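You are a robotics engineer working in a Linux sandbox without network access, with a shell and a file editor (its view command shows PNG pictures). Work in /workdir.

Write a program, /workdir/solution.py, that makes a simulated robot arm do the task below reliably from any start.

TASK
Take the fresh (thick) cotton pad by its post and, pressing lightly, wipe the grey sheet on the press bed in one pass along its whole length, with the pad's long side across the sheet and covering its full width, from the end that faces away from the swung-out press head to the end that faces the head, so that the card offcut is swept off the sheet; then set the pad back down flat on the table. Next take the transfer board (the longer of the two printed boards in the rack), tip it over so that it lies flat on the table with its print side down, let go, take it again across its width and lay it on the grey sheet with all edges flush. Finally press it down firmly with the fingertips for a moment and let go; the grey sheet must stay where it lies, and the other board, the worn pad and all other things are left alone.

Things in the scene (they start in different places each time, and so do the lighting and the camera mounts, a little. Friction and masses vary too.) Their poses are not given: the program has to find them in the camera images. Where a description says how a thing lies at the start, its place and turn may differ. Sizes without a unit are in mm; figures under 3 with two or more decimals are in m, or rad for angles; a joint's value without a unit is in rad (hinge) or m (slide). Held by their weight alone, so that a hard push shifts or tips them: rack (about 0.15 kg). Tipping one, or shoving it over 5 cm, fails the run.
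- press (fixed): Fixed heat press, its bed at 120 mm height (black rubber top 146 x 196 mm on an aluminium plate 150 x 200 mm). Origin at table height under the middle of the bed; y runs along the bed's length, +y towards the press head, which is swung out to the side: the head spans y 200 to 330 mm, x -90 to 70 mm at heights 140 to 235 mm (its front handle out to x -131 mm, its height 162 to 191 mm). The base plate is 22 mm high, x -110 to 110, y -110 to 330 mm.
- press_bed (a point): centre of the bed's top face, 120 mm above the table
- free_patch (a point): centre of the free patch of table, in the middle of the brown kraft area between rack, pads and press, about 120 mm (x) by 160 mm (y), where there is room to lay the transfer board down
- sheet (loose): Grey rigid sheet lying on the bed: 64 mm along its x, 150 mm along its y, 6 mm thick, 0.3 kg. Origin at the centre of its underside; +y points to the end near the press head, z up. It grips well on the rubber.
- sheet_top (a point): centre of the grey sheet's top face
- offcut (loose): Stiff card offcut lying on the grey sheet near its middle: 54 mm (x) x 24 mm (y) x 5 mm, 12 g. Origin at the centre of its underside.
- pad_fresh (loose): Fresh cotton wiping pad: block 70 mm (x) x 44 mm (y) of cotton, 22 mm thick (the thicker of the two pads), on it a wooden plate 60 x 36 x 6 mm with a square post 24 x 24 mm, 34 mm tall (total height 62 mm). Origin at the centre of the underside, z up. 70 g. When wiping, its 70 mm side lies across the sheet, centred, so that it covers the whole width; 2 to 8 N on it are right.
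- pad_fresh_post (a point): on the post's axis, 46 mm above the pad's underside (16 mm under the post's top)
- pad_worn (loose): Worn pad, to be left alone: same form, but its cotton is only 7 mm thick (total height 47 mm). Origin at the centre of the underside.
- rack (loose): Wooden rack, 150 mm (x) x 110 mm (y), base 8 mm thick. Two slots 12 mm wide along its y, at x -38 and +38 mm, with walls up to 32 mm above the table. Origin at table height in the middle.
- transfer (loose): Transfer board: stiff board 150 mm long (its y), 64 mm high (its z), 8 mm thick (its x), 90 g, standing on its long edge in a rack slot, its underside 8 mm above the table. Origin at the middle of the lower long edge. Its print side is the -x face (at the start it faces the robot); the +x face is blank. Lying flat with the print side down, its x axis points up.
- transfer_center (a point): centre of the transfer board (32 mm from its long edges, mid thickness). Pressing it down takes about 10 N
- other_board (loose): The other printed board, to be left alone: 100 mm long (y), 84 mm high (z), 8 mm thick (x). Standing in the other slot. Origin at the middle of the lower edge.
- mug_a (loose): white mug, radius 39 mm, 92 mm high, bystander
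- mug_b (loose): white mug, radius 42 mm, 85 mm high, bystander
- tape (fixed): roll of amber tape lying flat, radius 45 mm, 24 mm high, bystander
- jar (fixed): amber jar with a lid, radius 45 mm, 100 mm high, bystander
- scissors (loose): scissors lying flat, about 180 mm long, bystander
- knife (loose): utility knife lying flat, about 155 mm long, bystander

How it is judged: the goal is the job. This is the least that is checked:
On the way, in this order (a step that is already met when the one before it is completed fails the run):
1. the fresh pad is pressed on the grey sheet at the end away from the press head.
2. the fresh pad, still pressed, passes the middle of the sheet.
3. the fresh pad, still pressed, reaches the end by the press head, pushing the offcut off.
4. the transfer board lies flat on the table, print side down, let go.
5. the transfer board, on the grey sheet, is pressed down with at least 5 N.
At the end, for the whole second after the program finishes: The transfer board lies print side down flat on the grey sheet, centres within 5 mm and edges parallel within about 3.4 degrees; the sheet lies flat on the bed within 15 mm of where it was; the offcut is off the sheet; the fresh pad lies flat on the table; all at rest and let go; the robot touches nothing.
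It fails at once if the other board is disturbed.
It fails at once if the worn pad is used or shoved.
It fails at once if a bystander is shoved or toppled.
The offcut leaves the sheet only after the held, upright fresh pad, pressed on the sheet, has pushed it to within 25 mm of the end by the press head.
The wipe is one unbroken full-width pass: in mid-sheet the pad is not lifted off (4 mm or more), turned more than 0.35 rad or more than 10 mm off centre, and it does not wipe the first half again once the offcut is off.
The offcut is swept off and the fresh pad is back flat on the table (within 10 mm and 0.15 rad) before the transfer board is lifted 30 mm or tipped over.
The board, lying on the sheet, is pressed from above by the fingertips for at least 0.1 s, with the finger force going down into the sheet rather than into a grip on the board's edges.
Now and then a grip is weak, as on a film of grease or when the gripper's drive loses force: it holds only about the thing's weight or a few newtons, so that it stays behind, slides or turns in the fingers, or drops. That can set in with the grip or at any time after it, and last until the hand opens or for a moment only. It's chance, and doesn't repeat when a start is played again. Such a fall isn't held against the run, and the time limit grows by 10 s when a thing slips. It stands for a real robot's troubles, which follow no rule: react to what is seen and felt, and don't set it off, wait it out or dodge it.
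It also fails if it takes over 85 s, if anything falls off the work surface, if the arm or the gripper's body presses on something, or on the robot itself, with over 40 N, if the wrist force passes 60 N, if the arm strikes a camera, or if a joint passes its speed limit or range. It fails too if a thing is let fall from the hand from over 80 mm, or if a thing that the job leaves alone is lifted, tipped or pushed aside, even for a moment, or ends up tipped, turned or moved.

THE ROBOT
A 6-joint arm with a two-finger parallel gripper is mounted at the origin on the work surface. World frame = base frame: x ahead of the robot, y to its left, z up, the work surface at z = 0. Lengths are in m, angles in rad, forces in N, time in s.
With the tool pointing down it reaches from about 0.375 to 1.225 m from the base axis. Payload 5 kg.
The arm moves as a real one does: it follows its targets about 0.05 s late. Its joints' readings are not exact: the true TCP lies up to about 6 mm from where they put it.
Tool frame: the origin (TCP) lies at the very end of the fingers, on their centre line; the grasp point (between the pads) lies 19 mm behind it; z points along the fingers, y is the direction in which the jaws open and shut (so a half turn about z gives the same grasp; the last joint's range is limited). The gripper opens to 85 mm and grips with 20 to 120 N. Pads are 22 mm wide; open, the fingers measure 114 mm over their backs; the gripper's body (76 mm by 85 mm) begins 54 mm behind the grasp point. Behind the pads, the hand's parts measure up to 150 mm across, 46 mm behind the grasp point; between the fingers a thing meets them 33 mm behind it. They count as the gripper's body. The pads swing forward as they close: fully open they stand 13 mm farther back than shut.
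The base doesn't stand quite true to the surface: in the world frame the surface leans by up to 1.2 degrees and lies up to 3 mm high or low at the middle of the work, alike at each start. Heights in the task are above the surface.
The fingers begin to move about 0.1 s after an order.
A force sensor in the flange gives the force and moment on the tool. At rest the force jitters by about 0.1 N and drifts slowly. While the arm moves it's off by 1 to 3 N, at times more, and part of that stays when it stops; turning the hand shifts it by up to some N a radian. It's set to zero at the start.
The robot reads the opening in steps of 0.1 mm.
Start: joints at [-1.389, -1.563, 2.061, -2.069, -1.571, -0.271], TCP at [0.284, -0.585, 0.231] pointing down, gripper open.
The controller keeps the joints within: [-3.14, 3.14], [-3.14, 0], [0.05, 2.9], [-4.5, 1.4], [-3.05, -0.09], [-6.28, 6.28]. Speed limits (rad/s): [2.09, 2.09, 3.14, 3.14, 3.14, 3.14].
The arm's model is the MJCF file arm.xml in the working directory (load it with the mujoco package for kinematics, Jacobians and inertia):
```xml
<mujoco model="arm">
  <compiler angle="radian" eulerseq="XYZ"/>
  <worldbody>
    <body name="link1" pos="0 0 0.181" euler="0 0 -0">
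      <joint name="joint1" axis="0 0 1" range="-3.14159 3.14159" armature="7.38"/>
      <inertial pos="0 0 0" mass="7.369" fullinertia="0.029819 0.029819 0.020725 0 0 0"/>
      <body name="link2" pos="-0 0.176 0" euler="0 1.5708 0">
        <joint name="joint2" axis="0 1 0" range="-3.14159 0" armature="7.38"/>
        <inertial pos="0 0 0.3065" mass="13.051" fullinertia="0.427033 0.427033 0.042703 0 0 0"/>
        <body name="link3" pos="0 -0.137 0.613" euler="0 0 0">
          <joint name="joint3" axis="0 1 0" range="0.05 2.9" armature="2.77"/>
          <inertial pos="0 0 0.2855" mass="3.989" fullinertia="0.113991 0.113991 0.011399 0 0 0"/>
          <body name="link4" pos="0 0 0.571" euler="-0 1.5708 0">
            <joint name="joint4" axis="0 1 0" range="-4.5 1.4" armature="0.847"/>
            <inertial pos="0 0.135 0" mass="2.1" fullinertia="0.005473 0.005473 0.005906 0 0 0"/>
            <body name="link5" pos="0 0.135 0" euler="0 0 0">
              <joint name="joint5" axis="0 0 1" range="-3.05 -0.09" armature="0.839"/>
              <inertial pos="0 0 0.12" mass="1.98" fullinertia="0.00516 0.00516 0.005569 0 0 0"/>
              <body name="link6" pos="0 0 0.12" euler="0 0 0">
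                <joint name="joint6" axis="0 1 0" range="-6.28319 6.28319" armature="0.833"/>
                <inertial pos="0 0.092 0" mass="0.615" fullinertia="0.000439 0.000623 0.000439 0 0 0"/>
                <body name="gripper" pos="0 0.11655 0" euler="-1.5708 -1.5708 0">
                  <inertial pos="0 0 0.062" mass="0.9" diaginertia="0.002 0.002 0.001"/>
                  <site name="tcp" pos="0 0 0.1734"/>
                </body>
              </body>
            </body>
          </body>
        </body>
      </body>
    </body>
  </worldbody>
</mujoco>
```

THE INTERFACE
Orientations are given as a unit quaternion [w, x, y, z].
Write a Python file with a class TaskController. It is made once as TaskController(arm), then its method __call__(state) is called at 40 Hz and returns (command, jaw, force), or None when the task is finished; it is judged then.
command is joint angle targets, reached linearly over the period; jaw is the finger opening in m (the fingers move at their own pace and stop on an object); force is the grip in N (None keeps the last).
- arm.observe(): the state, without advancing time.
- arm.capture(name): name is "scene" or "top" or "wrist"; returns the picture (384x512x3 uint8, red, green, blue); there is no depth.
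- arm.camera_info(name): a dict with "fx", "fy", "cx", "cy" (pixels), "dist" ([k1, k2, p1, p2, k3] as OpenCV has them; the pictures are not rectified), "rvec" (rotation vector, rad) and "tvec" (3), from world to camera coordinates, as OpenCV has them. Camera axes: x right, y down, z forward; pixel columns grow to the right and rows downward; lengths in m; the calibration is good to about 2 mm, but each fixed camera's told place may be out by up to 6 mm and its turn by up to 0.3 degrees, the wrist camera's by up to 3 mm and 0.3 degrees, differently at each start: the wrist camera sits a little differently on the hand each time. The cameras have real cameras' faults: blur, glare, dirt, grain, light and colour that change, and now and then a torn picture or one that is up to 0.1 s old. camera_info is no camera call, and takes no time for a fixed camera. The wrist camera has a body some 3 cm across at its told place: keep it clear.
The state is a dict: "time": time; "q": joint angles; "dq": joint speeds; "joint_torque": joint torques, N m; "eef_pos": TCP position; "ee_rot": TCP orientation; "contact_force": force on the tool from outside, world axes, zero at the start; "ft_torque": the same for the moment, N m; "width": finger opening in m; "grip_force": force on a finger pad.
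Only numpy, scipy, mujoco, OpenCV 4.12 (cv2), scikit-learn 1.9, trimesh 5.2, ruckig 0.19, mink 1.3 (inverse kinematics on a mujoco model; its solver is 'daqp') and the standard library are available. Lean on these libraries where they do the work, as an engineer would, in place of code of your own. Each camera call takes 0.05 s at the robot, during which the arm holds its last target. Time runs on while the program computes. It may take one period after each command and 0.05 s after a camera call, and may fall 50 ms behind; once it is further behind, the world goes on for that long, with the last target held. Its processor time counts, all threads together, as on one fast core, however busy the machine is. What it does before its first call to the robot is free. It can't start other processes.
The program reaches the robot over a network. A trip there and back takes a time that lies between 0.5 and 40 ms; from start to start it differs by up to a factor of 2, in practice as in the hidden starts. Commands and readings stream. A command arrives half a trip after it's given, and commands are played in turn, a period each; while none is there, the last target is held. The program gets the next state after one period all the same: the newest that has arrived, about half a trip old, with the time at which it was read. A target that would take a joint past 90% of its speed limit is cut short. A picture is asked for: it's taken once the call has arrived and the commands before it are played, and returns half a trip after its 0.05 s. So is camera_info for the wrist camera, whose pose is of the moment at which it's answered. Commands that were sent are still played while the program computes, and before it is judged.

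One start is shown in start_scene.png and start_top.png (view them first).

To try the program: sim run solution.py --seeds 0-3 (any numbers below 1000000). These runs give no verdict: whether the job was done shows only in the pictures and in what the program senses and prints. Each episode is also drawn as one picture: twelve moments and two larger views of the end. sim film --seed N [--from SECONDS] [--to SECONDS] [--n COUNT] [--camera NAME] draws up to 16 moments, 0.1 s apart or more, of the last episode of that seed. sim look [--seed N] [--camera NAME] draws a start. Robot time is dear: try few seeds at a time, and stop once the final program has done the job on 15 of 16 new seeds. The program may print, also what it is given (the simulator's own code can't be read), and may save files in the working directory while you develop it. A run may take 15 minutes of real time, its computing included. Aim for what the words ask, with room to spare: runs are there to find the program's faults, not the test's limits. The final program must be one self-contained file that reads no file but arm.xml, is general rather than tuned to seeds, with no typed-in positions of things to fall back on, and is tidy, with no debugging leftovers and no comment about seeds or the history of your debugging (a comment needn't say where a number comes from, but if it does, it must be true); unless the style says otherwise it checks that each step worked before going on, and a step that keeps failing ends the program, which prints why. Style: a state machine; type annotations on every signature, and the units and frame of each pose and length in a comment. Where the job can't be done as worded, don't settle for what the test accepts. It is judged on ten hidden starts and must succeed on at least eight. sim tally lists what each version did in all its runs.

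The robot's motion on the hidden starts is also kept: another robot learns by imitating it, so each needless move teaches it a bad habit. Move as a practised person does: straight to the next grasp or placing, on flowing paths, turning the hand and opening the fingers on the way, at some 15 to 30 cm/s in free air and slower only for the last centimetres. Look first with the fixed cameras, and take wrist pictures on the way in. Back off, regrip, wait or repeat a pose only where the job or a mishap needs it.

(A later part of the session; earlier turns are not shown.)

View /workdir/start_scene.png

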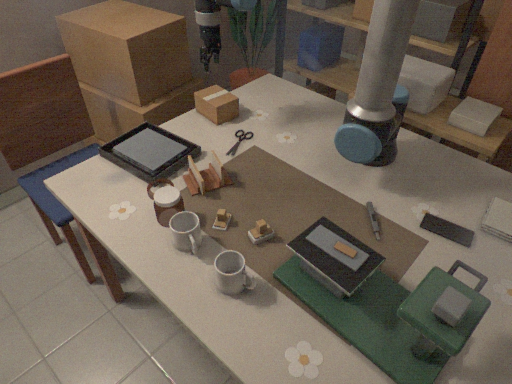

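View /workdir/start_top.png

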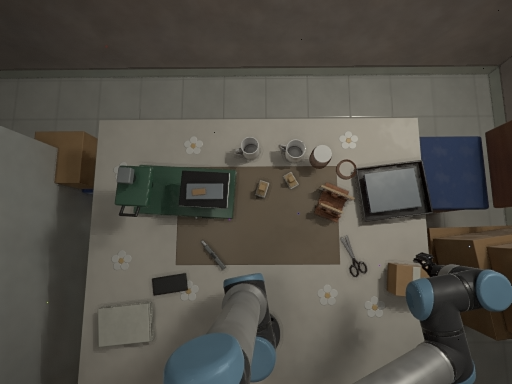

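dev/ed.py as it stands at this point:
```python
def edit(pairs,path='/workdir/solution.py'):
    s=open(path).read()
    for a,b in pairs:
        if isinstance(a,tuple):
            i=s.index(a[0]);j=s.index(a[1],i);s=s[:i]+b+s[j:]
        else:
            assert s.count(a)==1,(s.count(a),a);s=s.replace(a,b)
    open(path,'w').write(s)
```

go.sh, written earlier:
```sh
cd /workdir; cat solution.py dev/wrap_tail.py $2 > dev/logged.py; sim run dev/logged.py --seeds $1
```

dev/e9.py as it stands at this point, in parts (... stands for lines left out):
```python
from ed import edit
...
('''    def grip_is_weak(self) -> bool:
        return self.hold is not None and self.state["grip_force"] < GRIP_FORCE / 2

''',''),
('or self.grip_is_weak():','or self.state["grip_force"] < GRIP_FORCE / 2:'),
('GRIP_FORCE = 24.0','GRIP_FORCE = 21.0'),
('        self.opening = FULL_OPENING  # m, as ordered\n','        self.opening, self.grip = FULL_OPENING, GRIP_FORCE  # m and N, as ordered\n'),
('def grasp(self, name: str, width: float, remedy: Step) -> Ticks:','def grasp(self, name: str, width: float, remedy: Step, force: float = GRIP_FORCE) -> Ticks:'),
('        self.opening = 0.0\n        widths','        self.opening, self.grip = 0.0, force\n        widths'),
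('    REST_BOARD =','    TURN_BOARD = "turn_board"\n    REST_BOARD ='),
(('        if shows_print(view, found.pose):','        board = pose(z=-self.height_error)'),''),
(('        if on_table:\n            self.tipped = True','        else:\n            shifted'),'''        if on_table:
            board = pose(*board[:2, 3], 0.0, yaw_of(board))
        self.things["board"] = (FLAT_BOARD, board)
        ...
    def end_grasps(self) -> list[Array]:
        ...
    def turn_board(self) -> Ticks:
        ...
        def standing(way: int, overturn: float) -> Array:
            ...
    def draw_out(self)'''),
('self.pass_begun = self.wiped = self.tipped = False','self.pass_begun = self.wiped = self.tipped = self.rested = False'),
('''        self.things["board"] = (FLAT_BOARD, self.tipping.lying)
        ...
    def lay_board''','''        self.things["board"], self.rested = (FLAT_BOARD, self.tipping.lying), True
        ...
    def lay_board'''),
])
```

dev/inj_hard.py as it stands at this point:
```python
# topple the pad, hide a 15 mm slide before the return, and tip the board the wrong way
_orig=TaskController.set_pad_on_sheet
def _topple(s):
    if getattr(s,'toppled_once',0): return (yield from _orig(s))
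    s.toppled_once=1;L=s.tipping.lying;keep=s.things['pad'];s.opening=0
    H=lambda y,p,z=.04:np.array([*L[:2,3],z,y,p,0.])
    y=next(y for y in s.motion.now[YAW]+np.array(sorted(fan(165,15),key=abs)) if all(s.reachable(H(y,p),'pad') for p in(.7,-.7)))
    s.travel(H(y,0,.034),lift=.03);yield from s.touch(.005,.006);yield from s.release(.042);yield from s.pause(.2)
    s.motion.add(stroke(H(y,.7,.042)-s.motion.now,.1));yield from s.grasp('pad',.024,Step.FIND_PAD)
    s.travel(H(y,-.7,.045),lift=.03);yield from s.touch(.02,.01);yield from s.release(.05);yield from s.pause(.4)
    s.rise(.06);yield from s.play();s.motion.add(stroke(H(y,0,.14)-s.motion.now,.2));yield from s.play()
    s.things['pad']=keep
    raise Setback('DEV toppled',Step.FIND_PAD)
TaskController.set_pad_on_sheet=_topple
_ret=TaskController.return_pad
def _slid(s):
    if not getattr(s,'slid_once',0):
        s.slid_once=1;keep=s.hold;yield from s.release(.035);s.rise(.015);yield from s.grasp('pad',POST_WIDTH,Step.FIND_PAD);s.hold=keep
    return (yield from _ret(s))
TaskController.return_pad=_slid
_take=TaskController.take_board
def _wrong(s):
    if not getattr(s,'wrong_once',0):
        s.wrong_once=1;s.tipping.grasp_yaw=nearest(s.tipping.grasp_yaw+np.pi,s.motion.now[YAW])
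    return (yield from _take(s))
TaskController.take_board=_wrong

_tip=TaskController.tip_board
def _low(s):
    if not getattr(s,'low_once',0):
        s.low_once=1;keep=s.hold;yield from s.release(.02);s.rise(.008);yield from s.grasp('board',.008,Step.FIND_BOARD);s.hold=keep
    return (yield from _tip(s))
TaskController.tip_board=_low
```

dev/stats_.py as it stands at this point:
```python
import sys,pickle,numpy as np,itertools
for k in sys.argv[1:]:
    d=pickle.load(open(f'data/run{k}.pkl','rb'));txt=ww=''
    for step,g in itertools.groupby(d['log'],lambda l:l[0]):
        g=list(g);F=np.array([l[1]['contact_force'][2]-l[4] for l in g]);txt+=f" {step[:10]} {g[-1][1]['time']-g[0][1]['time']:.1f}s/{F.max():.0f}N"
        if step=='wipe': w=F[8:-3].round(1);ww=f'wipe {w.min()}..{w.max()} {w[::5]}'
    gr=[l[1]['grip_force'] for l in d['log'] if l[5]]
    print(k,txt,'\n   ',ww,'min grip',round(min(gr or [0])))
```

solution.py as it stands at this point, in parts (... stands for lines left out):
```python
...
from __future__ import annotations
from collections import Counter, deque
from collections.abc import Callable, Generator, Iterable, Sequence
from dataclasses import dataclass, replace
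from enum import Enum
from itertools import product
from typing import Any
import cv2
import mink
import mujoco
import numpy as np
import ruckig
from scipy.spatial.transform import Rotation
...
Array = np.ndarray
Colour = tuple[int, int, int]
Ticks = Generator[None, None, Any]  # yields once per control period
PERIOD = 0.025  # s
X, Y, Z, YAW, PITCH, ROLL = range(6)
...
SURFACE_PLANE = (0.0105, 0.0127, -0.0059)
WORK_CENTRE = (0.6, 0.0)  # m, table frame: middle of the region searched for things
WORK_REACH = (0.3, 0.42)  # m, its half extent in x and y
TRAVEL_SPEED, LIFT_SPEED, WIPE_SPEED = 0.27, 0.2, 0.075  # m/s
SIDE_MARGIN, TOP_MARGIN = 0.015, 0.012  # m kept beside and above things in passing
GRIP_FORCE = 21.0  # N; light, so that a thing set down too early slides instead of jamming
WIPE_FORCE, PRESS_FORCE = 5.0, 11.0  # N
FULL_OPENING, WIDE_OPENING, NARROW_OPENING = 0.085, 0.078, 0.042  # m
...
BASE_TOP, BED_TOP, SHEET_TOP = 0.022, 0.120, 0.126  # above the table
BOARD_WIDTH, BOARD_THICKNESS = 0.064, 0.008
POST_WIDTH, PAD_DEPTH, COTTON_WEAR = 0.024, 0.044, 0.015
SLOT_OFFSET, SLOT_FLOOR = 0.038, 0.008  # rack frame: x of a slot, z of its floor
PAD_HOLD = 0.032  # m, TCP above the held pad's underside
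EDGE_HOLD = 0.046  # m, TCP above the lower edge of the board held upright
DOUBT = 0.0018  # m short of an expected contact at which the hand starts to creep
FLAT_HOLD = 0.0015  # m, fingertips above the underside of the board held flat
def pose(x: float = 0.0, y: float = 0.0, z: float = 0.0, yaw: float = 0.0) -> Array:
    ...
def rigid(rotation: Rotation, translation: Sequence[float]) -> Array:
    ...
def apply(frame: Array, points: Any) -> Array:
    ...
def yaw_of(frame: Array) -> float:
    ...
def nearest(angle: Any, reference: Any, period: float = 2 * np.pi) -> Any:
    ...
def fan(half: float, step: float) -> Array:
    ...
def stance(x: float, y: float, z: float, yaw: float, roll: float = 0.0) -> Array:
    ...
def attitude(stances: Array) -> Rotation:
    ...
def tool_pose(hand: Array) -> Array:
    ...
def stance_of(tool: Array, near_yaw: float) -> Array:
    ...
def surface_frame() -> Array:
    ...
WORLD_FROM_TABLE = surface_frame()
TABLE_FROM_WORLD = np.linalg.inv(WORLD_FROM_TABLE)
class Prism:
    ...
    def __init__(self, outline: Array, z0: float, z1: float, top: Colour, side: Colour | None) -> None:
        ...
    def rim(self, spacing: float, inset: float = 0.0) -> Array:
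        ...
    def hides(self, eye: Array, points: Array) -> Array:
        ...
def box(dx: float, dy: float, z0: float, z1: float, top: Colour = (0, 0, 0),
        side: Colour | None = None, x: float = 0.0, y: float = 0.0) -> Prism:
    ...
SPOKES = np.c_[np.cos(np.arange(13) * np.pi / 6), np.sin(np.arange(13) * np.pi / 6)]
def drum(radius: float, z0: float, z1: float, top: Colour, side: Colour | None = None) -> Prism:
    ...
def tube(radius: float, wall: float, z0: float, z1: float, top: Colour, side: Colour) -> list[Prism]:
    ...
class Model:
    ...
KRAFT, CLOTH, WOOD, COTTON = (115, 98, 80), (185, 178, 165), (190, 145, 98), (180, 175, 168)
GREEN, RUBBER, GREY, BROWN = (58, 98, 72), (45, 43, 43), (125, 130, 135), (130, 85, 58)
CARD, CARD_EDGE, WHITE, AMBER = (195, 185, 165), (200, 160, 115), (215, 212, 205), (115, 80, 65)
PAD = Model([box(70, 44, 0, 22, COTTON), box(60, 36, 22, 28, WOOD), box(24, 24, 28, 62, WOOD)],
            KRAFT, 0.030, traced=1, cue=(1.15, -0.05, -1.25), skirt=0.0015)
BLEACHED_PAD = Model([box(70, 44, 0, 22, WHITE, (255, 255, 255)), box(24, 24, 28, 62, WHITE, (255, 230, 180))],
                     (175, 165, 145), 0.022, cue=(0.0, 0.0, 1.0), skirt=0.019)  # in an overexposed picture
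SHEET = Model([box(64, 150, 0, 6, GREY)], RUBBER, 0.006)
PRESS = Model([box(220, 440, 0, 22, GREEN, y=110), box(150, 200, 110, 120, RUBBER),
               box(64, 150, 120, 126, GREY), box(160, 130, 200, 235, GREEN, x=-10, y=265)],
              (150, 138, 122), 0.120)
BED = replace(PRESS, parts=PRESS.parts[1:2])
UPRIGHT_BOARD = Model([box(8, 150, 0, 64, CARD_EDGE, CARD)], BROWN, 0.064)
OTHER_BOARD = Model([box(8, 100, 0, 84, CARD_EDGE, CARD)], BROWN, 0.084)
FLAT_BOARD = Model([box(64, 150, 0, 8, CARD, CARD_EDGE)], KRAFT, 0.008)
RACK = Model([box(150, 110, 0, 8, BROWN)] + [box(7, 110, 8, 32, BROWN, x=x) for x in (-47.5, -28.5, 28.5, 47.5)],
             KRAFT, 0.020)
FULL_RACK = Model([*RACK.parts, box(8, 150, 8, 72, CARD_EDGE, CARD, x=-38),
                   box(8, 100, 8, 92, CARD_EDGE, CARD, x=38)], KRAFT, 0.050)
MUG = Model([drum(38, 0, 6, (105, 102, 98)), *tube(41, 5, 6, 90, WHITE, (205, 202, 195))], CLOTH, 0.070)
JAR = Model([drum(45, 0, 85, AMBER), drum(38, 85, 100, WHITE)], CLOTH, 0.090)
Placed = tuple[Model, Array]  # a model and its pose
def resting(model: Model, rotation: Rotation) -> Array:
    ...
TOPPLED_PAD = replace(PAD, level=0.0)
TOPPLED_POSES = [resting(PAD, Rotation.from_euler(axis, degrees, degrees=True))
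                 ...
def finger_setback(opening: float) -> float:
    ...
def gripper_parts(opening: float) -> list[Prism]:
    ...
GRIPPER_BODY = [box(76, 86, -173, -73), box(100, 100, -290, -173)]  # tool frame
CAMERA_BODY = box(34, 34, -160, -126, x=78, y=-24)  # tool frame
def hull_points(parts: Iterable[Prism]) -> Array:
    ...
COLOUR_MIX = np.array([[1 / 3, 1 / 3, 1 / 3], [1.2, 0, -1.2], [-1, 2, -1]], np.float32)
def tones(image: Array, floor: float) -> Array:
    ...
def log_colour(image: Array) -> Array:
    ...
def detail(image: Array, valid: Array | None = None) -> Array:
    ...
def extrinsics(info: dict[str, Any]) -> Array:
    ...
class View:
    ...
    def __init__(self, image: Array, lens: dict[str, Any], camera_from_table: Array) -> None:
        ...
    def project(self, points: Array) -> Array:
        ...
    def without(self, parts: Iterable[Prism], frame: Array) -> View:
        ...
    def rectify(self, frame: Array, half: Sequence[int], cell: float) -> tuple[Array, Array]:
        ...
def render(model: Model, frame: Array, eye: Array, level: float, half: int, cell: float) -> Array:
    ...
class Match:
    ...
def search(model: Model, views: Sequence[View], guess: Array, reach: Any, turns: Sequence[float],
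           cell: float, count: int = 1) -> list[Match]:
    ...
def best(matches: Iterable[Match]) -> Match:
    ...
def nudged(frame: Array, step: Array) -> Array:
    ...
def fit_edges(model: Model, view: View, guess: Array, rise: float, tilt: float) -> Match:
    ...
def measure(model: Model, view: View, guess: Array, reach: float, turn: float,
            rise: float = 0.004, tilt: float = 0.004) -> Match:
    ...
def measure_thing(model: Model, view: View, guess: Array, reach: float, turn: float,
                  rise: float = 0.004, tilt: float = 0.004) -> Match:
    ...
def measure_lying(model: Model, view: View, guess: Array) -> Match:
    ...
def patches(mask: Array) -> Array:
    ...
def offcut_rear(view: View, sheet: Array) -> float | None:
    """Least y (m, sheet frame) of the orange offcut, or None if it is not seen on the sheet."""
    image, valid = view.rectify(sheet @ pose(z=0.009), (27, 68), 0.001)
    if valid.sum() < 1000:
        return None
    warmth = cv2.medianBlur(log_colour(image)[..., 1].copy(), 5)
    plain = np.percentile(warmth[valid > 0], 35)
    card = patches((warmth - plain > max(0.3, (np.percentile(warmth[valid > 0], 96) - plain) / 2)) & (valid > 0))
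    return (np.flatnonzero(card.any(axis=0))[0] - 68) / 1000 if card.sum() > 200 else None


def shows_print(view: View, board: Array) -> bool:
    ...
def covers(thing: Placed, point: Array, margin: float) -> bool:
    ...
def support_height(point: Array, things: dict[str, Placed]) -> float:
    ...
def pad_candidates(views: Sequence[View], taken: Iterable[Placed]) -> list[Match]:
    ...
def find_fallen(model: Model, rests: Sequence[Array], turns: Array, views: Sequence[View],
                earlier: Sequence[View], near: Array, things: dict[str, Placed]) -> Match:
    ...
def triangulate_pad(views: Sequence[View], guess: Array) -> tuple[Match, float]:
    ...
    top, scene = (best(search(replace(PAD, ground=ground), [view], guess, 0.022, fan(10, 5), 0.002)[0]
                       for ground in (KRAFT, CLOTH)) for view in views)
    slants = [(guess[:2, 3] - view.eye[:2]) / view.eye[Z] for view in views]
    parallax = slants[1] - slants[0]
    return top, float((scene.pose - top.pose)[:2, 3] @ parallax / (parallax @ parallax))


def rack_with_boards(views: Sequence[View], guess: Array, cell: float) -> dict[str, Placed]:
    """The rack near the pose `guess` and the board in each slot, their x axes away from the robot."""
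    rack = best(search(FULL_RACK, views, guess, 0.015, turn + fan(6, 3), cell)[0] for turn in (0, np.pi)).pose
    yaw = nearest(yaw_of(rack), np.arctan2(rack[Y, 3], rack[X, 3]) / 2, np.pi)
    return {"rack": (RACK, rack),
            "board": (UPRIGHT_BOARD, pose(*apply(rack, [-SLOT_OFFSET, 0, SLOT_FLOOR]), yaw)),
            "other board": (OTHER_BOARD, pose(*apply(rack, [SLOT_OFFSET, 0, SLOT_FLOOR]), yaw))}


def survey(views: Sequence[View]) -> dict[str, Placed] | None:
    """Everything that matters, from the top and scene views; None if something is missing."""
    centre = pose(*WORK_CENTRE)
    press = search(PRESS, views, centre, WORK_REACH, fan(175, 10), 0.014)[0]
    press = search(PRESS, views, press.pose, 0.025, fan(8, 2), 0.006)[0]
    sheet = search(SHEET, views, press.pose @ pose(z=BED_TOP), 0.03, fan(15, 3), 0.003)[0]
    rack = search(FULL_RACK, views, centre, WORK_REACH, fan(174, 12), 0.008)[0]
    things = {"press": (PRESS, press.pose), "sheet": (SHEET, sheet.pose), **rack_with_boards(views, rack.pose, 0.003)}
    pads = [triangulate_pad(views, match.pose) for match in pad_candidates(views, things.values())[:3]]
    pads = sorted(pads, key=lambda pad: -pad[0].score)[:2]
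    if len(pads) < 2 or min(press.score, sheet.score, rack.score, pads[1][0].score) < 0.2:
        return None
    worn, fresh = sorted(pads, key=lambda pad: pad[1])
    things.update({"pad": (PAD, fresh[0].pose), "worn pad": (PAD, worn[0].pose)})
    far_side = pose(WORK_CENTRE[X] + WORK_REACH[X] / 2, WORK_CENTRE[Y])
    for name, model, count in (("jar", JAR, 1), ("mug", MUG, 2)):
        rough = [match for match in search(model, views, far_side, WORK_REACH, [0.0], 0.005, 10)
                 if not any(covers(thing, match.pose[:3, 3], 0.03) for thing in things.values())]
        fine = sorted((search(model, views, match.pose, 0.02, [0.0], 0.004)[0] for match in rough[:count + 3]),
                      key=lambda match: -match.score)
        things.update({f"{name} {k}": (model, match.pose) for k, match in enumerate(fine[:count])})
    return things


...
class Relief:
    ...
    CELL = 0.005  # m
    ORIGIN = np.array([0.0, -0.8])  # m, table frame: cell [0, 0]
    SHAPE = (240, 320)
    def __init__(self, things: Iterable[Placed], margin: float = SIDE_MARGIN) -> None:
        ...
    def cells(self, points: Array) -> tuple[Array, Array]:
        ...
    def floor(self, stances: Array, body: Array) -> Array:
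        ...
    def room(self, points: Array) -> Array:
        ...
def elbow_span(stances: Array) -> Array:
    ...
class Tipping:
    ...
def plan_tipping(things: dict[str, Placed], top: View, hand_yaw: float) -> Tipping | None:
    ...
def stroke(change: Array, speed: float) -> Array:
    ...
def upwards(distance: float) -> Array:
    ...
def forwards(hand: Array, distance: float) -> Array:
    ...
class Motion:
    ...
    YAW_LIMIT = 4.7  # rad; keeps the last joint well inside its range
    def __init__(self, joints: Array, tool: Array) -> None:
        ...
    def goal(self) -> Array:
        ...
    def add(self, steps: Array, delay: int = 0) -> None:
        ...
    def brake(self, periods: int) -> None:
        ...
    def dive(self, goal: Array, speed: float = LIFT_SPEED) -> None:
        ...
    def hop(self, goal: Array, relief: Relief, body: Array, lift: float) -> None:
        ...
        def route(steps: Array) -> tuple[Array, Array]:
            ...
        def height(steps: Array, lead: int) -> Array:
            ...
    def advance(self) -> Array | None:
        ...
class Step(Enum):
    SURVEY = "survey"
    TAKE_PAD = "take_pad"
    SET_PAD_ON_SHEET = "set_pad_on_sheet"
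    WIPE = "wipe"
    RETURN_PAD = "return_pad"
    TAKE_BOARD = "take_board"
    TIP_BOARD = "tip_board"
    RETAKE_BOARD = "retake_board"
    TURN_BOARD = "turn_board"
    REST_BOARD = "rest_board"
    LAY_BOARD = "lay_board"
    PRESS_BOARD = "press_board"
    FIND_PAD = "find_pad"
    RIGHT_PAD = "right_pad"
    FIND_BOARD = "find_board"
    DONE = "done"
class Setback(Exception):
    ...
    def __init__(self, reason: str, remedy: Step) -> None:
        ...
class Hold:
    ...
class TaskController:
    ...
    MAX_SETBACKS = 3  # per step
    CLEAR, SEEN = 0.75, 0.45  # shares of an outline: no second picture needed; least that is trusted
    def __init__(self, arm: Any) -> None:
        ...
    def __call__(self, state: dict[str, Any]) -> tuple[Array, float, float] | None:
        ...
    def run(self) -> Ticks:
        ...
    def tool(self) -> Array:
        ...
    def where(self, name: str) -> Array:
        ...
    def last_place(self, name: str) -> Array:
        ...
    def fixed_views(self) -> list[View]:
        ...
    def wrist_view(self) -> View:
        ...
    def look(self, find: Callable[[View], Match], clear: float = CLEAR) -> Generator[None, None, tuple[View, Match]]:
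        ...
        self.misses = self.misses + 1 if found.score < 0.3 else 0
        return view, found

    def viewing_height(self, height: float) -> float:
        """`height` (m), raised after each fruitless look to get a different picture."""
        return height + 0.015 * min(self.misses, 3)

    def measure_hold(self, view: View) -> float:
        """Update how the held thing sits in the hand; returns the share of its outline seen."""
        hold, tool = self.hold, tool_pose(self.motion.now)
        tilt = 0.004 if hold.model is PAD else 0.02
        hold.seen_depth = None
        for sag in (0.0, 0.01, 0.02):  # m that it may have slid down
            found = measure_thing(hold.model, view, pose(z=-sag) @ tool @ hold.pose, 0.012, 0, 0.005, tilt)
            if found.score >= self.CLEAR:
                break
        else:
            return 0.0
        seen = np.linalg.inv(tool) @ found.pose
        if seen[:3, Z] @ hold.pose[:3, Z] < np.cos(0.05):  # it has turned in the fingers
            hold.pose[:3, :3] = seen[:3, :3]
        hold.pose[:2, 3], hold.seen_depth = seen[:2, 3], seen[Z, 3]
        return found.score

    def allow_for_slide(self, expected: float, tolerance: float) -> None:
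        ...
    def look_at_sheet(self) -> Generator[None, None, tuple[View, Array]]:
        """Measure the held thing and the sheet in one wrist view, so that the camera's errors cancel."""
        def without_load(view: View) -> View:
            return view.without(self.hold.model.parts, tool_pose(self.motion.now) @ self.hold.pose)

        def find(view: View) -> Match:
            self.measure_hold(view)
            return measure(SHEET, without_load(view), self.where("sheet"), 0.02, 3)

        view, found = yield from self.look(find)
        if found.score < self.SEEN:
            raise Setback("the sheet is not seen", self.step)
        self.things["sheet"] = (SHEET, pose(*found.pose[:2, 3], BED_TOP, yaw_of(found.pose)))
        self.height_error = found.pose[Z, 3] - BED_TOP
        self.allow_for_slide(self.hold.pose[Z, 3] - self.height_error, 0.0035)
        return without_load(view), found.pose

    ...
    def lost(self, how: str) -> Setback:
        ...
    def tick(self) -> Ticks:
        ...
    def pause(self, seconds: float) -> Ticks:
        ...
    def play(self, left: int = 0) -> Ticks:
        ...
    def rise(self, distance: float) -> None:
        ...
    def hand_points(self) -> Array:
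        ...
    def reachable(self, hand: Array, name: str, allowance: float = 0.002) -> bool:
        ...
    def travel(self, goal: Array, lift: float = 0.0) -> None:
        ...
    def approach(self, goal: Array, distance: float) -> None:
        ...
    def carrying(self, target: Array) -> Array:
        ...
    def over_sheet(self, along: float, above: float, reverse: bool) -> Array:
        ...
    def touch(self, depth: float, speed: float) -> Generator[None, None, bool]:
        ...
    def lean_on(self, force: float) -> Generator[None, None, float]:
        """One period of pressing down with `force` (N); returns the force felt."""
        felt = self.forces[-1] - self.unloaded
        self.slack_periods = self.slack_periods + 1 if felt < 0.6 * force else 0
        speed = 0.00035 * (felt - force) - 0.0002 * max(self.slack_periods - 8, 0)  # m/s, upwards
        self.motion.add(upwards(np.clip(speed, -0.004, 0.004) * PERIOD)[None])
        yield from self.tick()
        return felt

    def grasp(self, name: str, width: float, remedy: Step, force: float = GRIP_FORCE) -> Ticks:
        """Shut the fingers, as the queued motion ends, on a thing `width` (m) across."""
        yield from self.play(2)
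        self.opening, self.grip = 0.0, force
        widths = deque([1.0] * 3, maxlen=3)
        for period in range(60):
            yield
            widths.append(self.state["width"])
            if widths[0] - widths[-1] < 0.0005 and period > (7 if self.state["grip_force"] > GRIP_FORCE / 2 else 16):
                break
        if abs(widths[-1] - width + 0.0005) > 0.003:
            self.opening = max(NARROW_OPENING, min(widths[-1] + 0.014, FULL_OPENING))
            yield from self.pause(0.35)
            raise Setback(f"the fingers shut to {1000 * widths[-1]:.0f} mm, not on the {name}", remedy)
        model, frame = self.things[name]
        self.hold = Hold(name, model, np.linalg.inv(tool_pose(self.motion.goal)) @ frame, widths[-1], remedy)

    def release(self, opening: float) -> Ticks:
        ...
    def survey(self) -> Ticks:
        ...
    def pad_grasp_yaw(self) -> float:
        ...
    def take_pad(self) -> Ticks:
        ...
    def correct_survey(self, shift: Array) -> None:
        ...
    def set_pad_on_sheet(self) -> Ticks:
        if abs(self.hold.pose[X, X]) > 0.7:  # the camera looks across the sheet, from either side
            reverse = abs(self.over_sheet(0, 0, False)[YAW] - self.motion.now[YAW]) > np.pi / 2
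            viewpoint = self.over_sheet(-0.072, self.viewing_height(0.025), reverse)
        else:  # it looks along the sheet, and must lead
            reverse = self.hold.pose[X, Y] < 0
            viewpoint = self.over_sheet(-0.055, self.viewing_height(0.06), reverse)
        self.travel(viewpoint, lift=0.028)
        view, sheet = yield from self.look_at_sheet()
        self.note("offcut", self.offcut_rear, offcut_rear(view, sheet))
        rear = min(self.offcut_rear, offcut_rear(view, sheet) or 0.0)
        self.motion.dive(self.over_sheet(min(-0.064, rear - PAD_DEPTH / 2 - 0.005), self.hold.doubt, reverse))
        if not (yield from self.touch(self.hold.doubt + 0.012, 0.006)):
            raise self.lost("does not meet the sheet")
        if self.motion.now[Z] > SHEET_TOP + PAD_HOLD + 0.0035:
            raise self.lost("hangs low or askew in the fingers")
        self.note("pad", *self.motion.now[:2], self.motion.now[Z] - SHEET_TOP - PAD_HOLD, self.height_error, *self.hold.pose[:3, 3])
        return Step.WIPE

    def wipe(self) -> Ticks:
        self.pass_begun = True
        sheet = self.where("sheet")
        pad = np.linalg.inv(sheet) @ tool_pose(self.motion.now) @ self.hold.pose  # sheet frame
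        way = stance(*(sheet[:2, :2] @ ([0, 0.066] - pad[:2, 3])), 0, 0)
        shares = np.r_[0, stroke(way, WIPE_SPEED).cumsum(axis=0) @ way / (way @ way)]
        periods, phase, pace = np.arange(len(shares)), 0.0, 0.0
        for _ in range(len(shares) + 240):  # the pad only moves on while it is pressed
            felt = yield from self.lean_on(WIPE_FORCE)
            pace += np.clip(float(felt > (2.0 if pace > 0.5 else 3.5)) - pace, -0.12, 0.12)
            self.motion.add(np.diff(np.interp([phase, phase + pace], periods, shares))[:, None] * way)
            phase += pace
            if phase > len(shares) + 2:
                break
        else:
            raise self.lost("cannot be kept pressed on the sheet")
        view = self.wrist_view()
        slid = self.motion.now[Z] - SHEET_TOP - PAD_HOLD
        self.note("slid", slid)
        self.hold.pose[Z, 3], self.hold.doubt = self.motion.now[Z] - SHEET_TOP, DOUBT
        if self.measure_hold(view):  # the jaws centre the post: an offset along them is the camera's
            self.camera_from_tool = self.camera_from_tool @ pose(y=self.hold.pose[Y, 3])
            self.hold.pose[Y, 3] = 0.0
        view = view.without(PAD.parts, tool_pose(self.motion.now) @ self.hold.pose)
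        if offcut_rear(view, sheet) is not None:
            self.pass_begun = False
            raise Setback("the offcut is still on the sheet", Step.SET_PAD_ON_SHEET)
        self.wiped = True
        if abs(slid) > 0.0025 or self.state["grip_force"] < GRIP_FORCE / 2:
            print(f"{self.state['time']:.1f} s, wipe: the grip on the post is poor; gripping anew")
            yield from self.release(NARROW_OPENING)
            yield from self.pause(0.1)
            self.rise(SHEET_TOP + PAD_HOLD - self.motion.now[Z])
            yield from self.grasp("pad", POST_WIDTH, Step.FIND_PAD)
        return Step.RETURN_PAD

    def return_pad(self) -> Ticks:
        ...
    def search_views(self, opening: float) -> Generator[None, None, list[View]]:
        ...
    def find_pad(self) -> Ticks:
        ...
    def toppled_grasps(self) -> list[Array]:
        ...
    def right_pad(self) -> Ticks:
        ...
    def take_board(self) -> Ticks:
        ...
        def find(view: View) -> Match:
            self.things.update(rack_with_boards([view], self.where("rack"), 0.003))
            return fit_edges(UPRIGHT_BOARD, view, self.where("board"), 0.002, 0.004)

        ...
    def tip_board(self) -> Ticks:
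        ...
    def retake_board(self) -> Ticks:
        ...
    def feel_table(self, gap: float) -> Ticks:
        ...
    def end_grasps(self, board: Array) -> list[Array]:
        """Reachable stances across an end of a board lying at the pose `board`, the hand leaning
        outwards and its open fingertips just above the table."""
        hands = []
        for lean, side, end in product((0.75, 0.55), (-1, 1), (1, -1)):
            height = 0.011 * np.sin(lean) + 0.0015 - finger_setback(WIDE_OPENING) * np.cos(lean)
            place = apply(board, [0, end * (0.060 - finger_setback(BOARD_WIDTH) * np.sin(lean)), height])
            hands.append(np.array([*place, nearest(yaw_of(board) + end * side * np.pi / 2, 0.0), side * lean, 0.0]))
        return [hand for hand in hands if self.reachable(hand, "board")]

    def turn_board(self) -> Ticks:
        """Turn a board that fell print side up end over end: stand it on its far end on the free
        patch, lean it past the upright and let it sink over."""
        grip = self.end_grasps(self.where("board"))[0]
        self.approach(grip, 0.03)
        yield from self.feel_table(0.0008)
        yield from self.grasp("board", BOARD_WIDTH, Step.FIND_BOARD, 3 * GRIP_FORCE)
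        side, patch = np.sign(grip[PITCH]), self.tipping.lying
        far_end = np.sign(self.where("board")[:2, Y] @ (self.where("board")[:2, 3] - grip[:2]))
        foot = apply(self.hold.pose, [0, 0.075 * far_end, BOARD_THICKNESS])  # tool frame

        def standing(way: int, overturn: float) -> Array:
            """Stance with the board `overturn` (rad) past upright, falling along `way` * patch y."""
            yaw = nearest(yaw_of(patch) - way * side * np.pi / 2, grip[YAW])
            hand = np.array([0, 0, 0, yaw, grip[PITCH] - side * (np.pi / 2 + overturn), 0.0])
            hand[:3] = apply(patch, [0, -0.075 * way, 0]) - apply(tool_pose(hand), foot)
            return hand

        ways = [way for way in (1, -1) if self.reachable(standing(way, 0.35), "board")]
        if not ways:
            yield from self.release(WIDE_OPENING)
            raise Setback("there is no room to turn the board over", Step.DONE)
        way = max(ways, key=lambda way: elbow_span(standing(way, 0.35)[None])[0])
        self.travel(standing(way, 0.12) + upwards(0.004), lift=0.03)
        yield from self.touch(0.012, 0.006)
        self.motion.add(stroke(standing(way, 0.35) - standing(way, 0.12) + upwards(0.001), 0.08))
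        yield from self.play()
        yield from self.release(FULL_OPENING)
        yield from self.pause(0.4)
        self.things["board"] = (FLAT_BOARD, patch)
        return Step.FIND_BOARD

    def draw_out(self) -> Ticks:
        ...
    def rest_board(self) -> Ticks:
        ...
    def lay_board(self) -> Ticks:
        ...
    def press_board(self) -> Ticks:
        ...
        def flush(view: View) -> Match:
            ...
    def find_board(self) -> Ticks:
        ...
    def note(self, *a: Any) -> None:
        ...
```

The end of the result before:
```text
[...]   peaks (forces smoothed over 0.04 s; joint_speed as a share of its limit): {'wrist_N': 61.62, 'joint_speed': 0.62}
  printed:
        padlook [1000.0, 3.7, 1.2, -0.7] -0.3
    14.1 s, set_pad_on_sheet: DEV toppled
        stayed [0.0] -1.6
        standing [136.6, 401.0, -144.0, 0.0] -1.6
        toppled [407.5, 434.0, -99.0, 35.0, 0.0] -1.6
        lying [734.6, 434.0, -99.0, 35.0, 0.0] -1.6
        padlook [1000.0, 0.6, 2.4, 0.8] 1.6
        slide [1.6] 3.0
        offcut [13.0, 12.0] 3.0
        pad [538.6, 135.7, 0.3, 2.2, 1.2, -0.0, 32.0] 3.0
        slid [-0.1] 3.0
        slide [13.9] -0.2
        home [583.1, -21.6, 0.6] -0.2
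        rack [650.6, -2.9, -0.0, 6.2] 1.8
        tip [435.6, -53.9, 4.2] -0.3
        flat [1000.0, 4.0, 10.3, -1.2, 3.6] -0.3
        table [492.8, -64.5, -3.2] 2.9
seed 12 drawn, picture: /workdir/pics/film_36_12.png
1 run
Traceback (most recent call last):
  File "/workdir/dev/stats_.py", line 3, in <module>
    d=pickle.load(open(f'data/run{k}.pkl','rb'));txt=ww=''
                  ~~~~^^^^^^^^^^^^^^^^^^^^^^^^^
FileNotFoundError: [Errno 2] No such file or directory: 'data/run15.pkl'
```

```bash
cd /workdir; sim film --seed 12 --from 48.3 --to 51.3 --n 12 --camera wrist; sim film --seed 12 --from 48.3 --to 51.3 --n 8 --camera scene
```

View /workdir/pics/part_3_12.png

View /workdir/pics/part_4_12.png

```text
picture: /workdir/pics/part_3_12.png
picture: /workdir/pics/part_4_12.png
```

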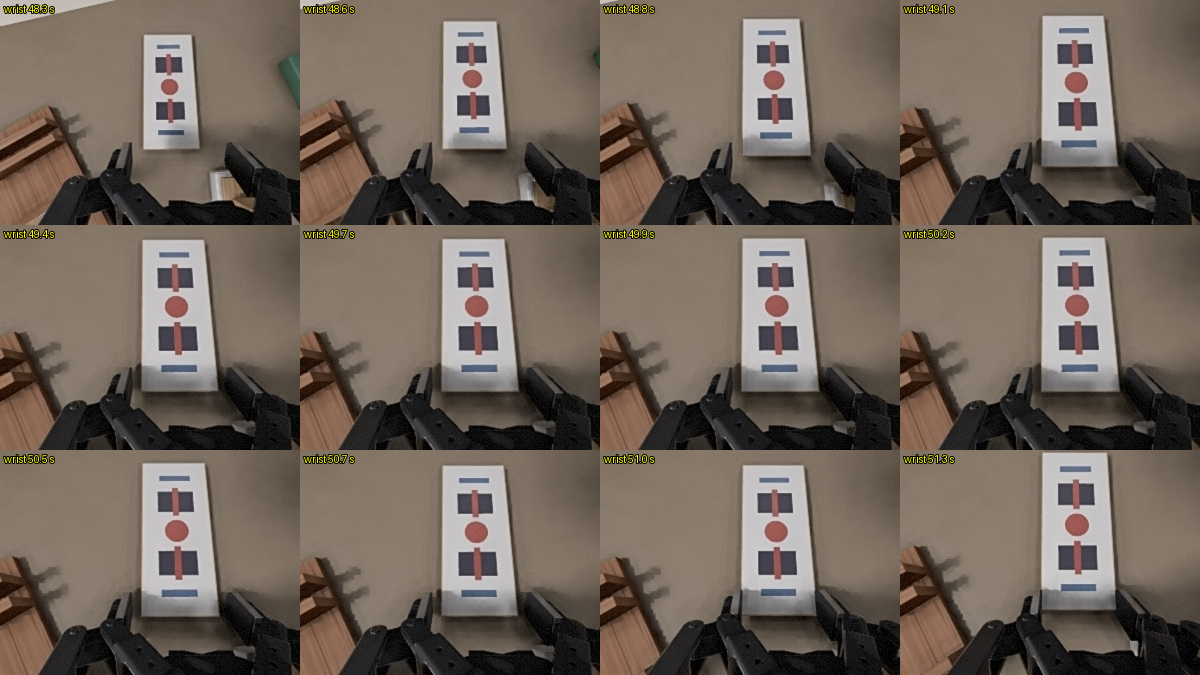

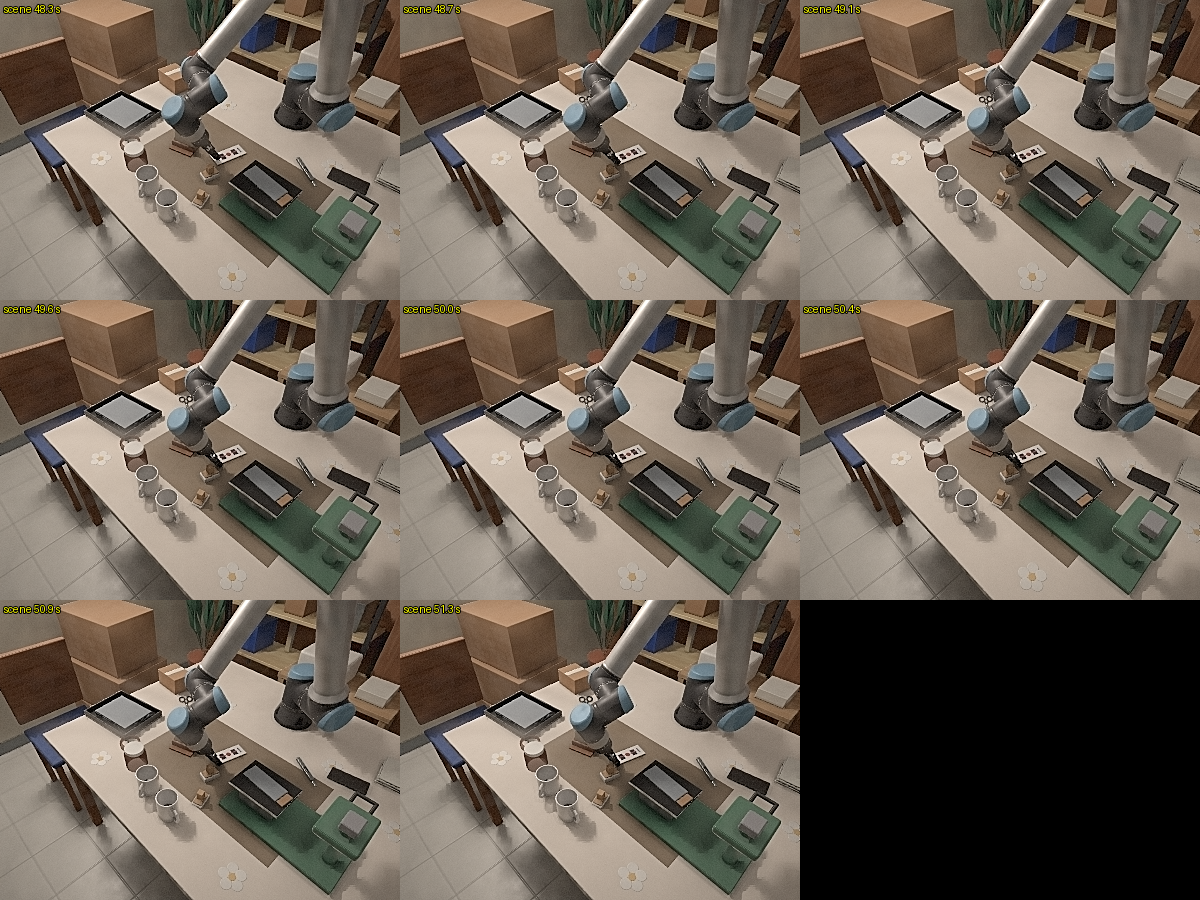

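```bash
cd /workdir; cat > dev/e12.py <<'E'
from ed import edit
edit([
('remedy: Step, force: float = GRIP_FORCE) -> Ticks:','remedy: Step) -> Ticks:'),
('self.opening, self.grip = 0.0, force','self.opening, self.grip = 0.0, GRIP_FORCE'),
('Step.FIND_BOARD, 3 * GRIP_FORCE)','Step.FIND_BOARD)'),
('height = 0.011 * np.sin(lean) + 0.0015','height = 0.0075 * np.sin(lean) + 0.0015'),
('''upwards(0.004), lift=0.03)
        yield from self.touch(0.012, 0.006)
''','''upwards(0.004), lift=0.03)
        yield from self.pause(0.125)
        self.grip = 2.5 * GRIP_FORCE  # off the table now; the board must not swing in the fingers
        yield from self.touch(0.012, 0.006)
'''),
])
E
(cd dev; python e12.py); python - <<'E'
s=open('/workdir/dev/inj_hard.py').read()
open('/workdir/dev/inj_flip.py','w').write(s[s.index('_take='):])
E
bash dev/go.sh 12 dev/inj_flip.py; python dev/stats_.py 15
```

```text
seed 12: ran (43.91 s, 0.97 s of it while the program computed)
  peaks (forces smoothed over 0.04 s; joint_speed as a share of its limit): {'wrist_N': 18.98, 'joint_speed': 0.62}
  printed:
        padlook [1000.0, 3.7, 1.2, -0.6] -0.3
        slide [1.4] -0.1
        offcut [13.0, 13.0] -0.1
        pad [539.3, 136.6, 0.6, 2.4, 0.4, 0.1, 32.0] -0.1
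        slid [-0.7] -0.1
        slide [0.5] -0.2
        home [583.6, -21.8, -0.4] -0.2
        rack [672.7, -3.1, -0.1, 7.0] 1.8
        tip [435.6, -53.9, 4.2] -0.3
        flat [1000.0, 4.0, 10.4, -1.2, 3.6] -0.3
        table [492.9, -64.5, -1.3] 2.9
        stayed [1000.0] -0.3
        flat [1000.0, 0.3, -1.7, -1.2, 6.9] -0.2
        table [437.3, -61.5, -0.6] -0.3
        slide [0.3] 1.5
        lay [0.2, 2.4, -0.9, -0.4, -4.6] 1.5
        press [545.6, 201.3, 0.1] 1.5
        final [0.9, 0.7, 8.6, -0.3] 1.5
    done after 42.5 s
        log 15
seed 12 drawn, picture: /workdir/pics/film_37_12.png
1 run
15  survey 0.0s/0N take_pad 4.2s/4N set_pad_on 2.1s/2N wipe 2.9s/12N return_pad 3.2s/15N take_board 3.3s/3N tip_board 3.9s/16N retake_boa 1.3s/2N turn_board 10.2s/12N find_board 0.3s/2N retake_boa 4.3s/22N lay_board 3.0s/10N press_boar 2.5s/12N done 0.0s/0N 
    wipe 1.0..11.6 [ 2.1  1.2  1.3  1.3  1.6 11.6  5.   4.4  4.5  4.3  5.2  5.2  5.4  4.8
  4.8  4.6  5.1  4.5  4.3  5.2  4.8  4.7] min grip 5
```

```bash
cd /workdir; cat > dev/e13.py <<'E'
from ed import edit
edit([
('np.clip(speed, -0.004, 0.004)','np.clip(speed, -0.003, 0.003)'),
('''    return (np.flatnonzero(card.any(axis=0))[0] - 68) / 1000 if card.sum() > 200 else None
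''','''    count, labels = cv2.connectedComponents(card)
    card = max((labels == k for k in range(1, count)), key=lambda blob: (warmth - plain)[blob].sum(), default=card)
    return (np.flatnonzero(card.any(axis=0))[0] - 68) / 1000 if card.sum() > 350 else None
'''),
('''        self.motion.dive(self.over_sheet(min(-0.064, rear - PAD_DEPTH / 2 - 0.005), self.hold.doubt, reverse))
''','''        start = np.clip(rear - PAD_DEPTH / 2 - 0.005, -0.082, -0.064)  # over the end, short of the offcut
        self.motion.dive(self.over_sheet(start, self.hold.doubt, reverse))
'''),
('''        view = view.without(PAD.parts, tool_pose(self.motion.now) @ self.hold.pose)
        if offcut_rear(view, sheet) is not None:
''','''        # A second pass on a clean sheet would spoil the job, so the scene camera must agree.
        if self.sees_offcut(view) and self.sees_offcut(self.fixed_views()[1]):
'''),
('''    def measure_hold(self''','''    def without_load(self, view: View) -> View:
        return view.without(self.hold.model.parts, tool_pose(self.motion.now) @ self.hold.pose)

    def sees_offcut(self, view: View) -> bool:
        return offcut_rear(self.without_load(view), self.where("sheet")) is not None

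    def measure_hold(self'''),
('''        def without_load(view: View) -> View:
            return view.without(self.hold.model.parts, tool_pose(self.motion.now) @ self.hold.pose)

''',''),
('measure(SHEET, without_load(view)','measure(SHEET, self.without_load(view)'),
('return without_load(view), found.pose','return self.without_load(view), found.pose'),
('''    rack = best(search(FULL_RACK, views, guess, 0.015, turn + fan(6, 3), cell)[0] for turn in (0, np.pi)).pose
''','''    kept, swapped = (search(FULL_RACK, views, guess, 0.015, turn + fan(6, 3), 0.003)[0] for turn in (0, np.pi))
    rack = swapped.pose if swapped.score > kept.score + bias else kept.pose
'''),
('''def rack_with_boards(views: Sequence[View], guess: Array, cell: float) -> dict[str, Placed]:
    """The rack near the pose `guess` and the board in each slot, their x axes away from the robot."""''',
'''def rack_with_boards(views: Sequence[View], guess: Array, bias: float) -> dict[str, Placed]:
    """The rack near the pose `guess` and the board in each slot, their x axes away from the robot.

    The boards are taken to be the other way round only if that scores more than `bias` better.
    """'''),
('**rack_with_boards(views, rack.pose, 0.003)','**rack_with_boards(views, rack.pose, 0.0)'),
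('rack_with_boards([view], self.where("rack"), 0.003)','rack_with_boards([view], self.where("rack"), 0.05)'),
])
E
(cd dev; python e13.py); cat > dev/t7.py <<'E'
import sys,pickle,time;sys.path.insert(0,'.');sys.path.insert(0,'dev')
from solution import *
def V(p):
    step,t,n,im,lens,T,valid,_=p;v=View(im,lens,T)
    if valid is not None:v.valid=valid.astype('f4')
    return v
for k in (1,2,4,5,6,7,9,10,11,12,13,14,15):
    d=pickle.load(open(f'data/run{k}.pkl','rb'));o=[]
    for p in d['pics']:
        if p[0]=='take_board' and p[2]=='wrist': o.append([round(search(FULL_RACK,[V(p)],d['things']['rack'],.015,a+fan(6,3),.003)[0].score,2) for a in(0,np.pi)])
    p=[p for p in d['pics'] if p[0]=='wipe'][0];now=[l[2] for l in d['log'] if l[1]['time']>=p[1]][0]
    S=d['things']['sheet'];v=V(p).without(PAD.parts,pose(*now[:2],.126,yaw_of(S)))
    print(k,o,offcut_rear(v,S),offcut_rear(V(d['pics'][0]),survey([V(d['pics'][0]),V(d['pics'][1])])['sheet'][1]))
E
OMP_NUM_THREADS=1 python dev/t7.py; bash dev/go.sh 8; bash dev/go.sh 11; bash dev/go.sh 13-15; python dev/stats_.py 16 17 18 19 20
```

```text
1 [[0.6, 0.46]] None -0.003
2 [[0.56, 0.45]] None 0.005
4 [[0.41, 0.3], [0.42, 0.3]] None 0.016
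5 [[0.55, 0.27]] None 0.007
6 [[0.58, 0.45]] None -0.042
7 [[0.52, 0.35]] None -0.004
9 [[0.52, 0.25]] None 0.006
10 [[0.52, 0.26], [0.54, 0.26]] None 0.006
11 [[0.54, 0.29], [0.53, 0.29]] None 0.004
12 [[0.62, 0.31], [0.62, 0.31]] None 0.014
13 [[0.44, 0.2]] None -0.036
14 [[0.58, 0.27]] None 0.013
15 [[0.58, 0.27]] None 0.013
seed 8: ran (31.55 s, 1.0 s of it while the program computed)
  peaks (forces smoothed over 0.04 s; joint_speed as a share of its limit): {'wrist_N': 11.05, 'joint_speed': 0.64}
  printed:
        padlook [978.3, 3.3, 7.9, -1.9] -1.5
        slide [3.2] -0.0
        offcut [6.0, 4.0] -0.0
        pad [578.8, 55.8, 0.6, -0.2, -1.0, -0.7, 32.0] 0.0
        slid [0.4] 0.0
        slide [-9.4] -1.5
        home [620.0, -84.3, -0.5] -1.5
        rack [626.2, 80.7, -10.2, -1.5] 1.3
    15.9 s, take_board: the transfer board is in the other slot
        rack [548.2, 0.0, -5.2, 4.3] 1.3
        tip [586.0, -259.0, -0.7] 1.3
        flat [1000.0, 3.6, -2.3, -0.0, 14.6] 1.3
        table [583.5, -259.7, -1.2] 1.3
        slide [0.3] 1.6
        lay [0.0, 1.5, 0.8, -0.6, -4.6] 1.6
        press [577.3, 118.9, 0.0] 1.6
        final [0.4, -0.5, 8.1, 1.9] 1.6
    done after 30.1 s
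        log 16
seed 8 drawn, picture: /workdir/pics/film_38_8.png
1 run
seed 11: ran (30.14 s, 0.94 s of it while the program computed)
  peaks (forces smoothed over 0.04 s; joint_speed as a share of its limit): {'wrist_N': 12.09, 'joint_speed': 0.62}
  printed:
        padlook [988.5, 9.0, 0.9, -2.1] 1.0
        slide [1.7] -0.2
        offcut [11.0, 8.0] -0.2
        pad [463.6, 192.1, 0.7, -1.3, 0.4, 1.2, 32.0] -0.2
        slid [0.1] -0.2
        slide [-1.8] 1.0
        home [487.8, 54.4, -0.3] 1.0
        rack [945.8, 0.1, 1.6, -0.4] -0.9
        tip [577.5, 3.9, -1.7] 0.8
        flat [982.0, -2.2, 2.0, -0.9, 18.3] 0.8
        table [579.9, 1.5, -0.7] 0.8
        slide [0.6] 1.4
        lay [0.4, 0.5, 0.6, -0.5, -4.6] 1.4
        press [478.6, 252.0, 0.3] 1.4
        final [0.7, 0.2, 7.5, -0.0] 1.4
    done after 28.7 s
        log 17
seed 11 drawn, picture: /workdir/pics/film_39_11.png
1 run
seed 13: ran (31.05 s, 1.06 s of it while the program computed)
  peaks (forces smoothed over 0.04 s; joint_speed as a share of its limit): {'wrist_N': 19.9, 'joint_speed': 0.7}
  printed:
        padlook [1000.0, 1.3, -1.2, -0.4] 0.4
        slide [-0.5] -0.3
        offcut [15.0, 13.0] -0.3
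        pad [567.1, 85.1, 0.6, -0.5, -0.2, 1.6, 32.0] -0.3
        slid [0.2] -0.3
        slide [2.8] 0.4
        home [571.4, -85.2, -3.1] 0.4
        stayed [1000.0] 0.4
        rack [839.5, -1.3, 4.9, 2.4] 1.3
        tip [411.8, -69.7, -0.2] -0.5
        flat [1000.0, -2.3, -3.9, 1.8, 8.2] -0.5
        table [412.7, -68.1, -0.5] -0.5
        slide [0.2] 1.2
        lay [0.0, 2.4, 0.2, 0.1, -4.6] 1.2
        press [588.1, 145.4, -0.0] 1.2
        final [0.7, 0.3, 9.0, -1.4] 1.2
    done after 29.6 s
        log 19
seed 14: ran (35.36 s, 1.61 s of it while the program computed)
  peaks (forces smoothed over 0.04 s; joint_speed as a share of its limit): {'wrist_N': 47.94, 'joint_speed': 0.55}
  printed:
        padlook [988.6, 4.4, -4.9, -2.8] 0.0
        slide [4.8] 0.0
        offcut [5.0, 5.0] 0.0
        pad [625.5, 189.1, 0.6, 1.2, 0.6, 1.5, 36.8] 0.1
        slid [0.2] 0.1
        slide [-1.6] 0.1
        home [485.4, -207.3, -0.4] 0.1
        rack [753.1, 0.0, -4.7, 0.7] 1.5
        tip [446.1, -70.4, -0.4] 2.6
        flat [950.5, -8.5, 8.1, -0.7, 70.4] 2.6
        flat [955.0, -8.6, 8.2, -1.4, 56.0] 2.6
        table [434.3, -67.7, -0.6] 2.6
        slide [0.1] 1.6
        lay [0.0, 1.1, -0.4, -0.9, -4.6] 1.6
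        press [622.6, 251.7, -0.1] 1.6
        final [0.8, 0.7, 7.1, -1.1] 1.6
    done after 33.9 s
        log 20
seed 15: ran (29.82 s, 1.06 s of it while the program computed)
  peaks (forces smoothed over 0.04 s; joint_speed as a share of its limit): {'wrist_N': 10.81, 'joint_speed': 0.44}
  printed:
        padlook [1000.0, 7.1, -0.5, -0.3] -1.1
        slide [2.1] 0.1
        offcut [13.0, 13.0] 0.1
        pad [576.5, 194.5, 0.8, 1.6, 0.0, -2.5, 32.0] 0.1
        slid [0.4] 0.1
        slide [-0.6] -1.1
        home [659.9, -65.3, -0.6] -1.1
        rack [988.0, -3.5, -6.6, 2.8] -0.9
        tip [623.5, 75.2, -0.9] -0.3
        flat [1000.0, 0.1, 3.0, -1.9, 17.6] -0.3
        table [622.0, 72.0, -0.8] -0.3
        slide [0.2] 1.7
        lay [0.1, 1.9, -0.2, -0.2, -4.6] 1.7
        press [569.3, 258.4, 0.0] 1.7
        final [0.9, 0.3, 7.6, 2.6] 1.7
    done after 28.4 s
        log 18
seed 13 drawn, picture: /workdir/pics/film_42_13.png
seed 14 drawn, picture: /workdir/pics/film_42_14.png
seed 15 drawn, picture: /workdir/pics/film_42_15.png
3 run
16  survey 0.0s/-0N take_pad 4.0s/2N set_pad_on 2.4s/2N wipe 2.3s/6N return_pad 3.3s/13N take_board 4.9s/3N tip_board 2.7s/8N retake_boa 3.4s/8N lay_board 3.2s/8N press_boar 2.6s/11N done 0.0s/0N 
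    wipe 2.9..6.0 [2.9 4.7 4.  3.8 3.5 4.4 4.9 5.8 5.1 4.9 5.2 5.3 4.8 5.9 5.  5.7 5.2] min grip 22
17  survey 0.0s/0N take_pad 4.3s/5N set_pad_on 2.5s/2N wipe 2.3s/6N return_pad 3.3s/16N take_board 3.2s/7N tip_board 3.3s/9N retake_boa 3.3s/24N lay_board 3.0s/8N press_boar 2.5s/11N done 0.0s/-0N 
    wipe 3.2..6.1 [3.5 4.4 4.1 3.3 3.2 4.5 4.4 5.1 4.6 4.8 4.4 4.2 3.8 4.6 5.6 5.7 4.1] min grip 21
18  survey 0.0s/0N take_pad 4.2s/2N set_pad_on 2.4s/3N wipe 2.3s/6N return_pad 3.4s/13N take_board 2.7s/10N tip_board 3.0s/9N retake_boa 3.3s/26N lay_board 3.3s/7N press_boar 2.5s/12N done 0.0s/0N 
    wipe 3.3..5.5 [3.3 4.1 3.8 4.1 4.3 4.7 4.8 5.1 5.1 4.9 4.7 5.  5.  5.3 5.1 5.  4.7] min grip 21
19  survey 0.0s/0N take_pad 3.9s/3N set_pad_on 2.2s/2N wipe 2.3s/6N return_pad 4.0s/16N find_pad 1.0s/2N take_board 2.5s/6N tip_board 3.2s/9N retake_boa 3.5s/29N lay_board 3.2s/11N press_boar 2.5s/11N done 0.0s/-1N 
    wipe 3.1..5.7 [3.1 4.3 3.7 3.7 4.1 4.6 4.4 4.3 4.9 4.6 5.7 4.9 4.5 5.2 4.3 4.4 4.8] min grip 20
20  survey 0.0s/-0N take_pad 3.4s/7N set_pad_on 4.4s/1N wipe 2.3s/7N return_pad 4.0s/18N take_board 2.9s/3N tip_board 2.9s/10N retake_boa 3.4s/43N rest_board 0.7s/38N retake_boa 2.7s/24N lay_board 3.2s/10N press_boar 2.6s/11N done 0.0s/-0N 
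    wipe 2.8..5.8 [2.8 4.1 4.1 4.1 4.5 3.8 5.  5.3 5.6 4.7 4.8 5.3 4.5 5.2 5.  5.1 4.3] min grip 21
```

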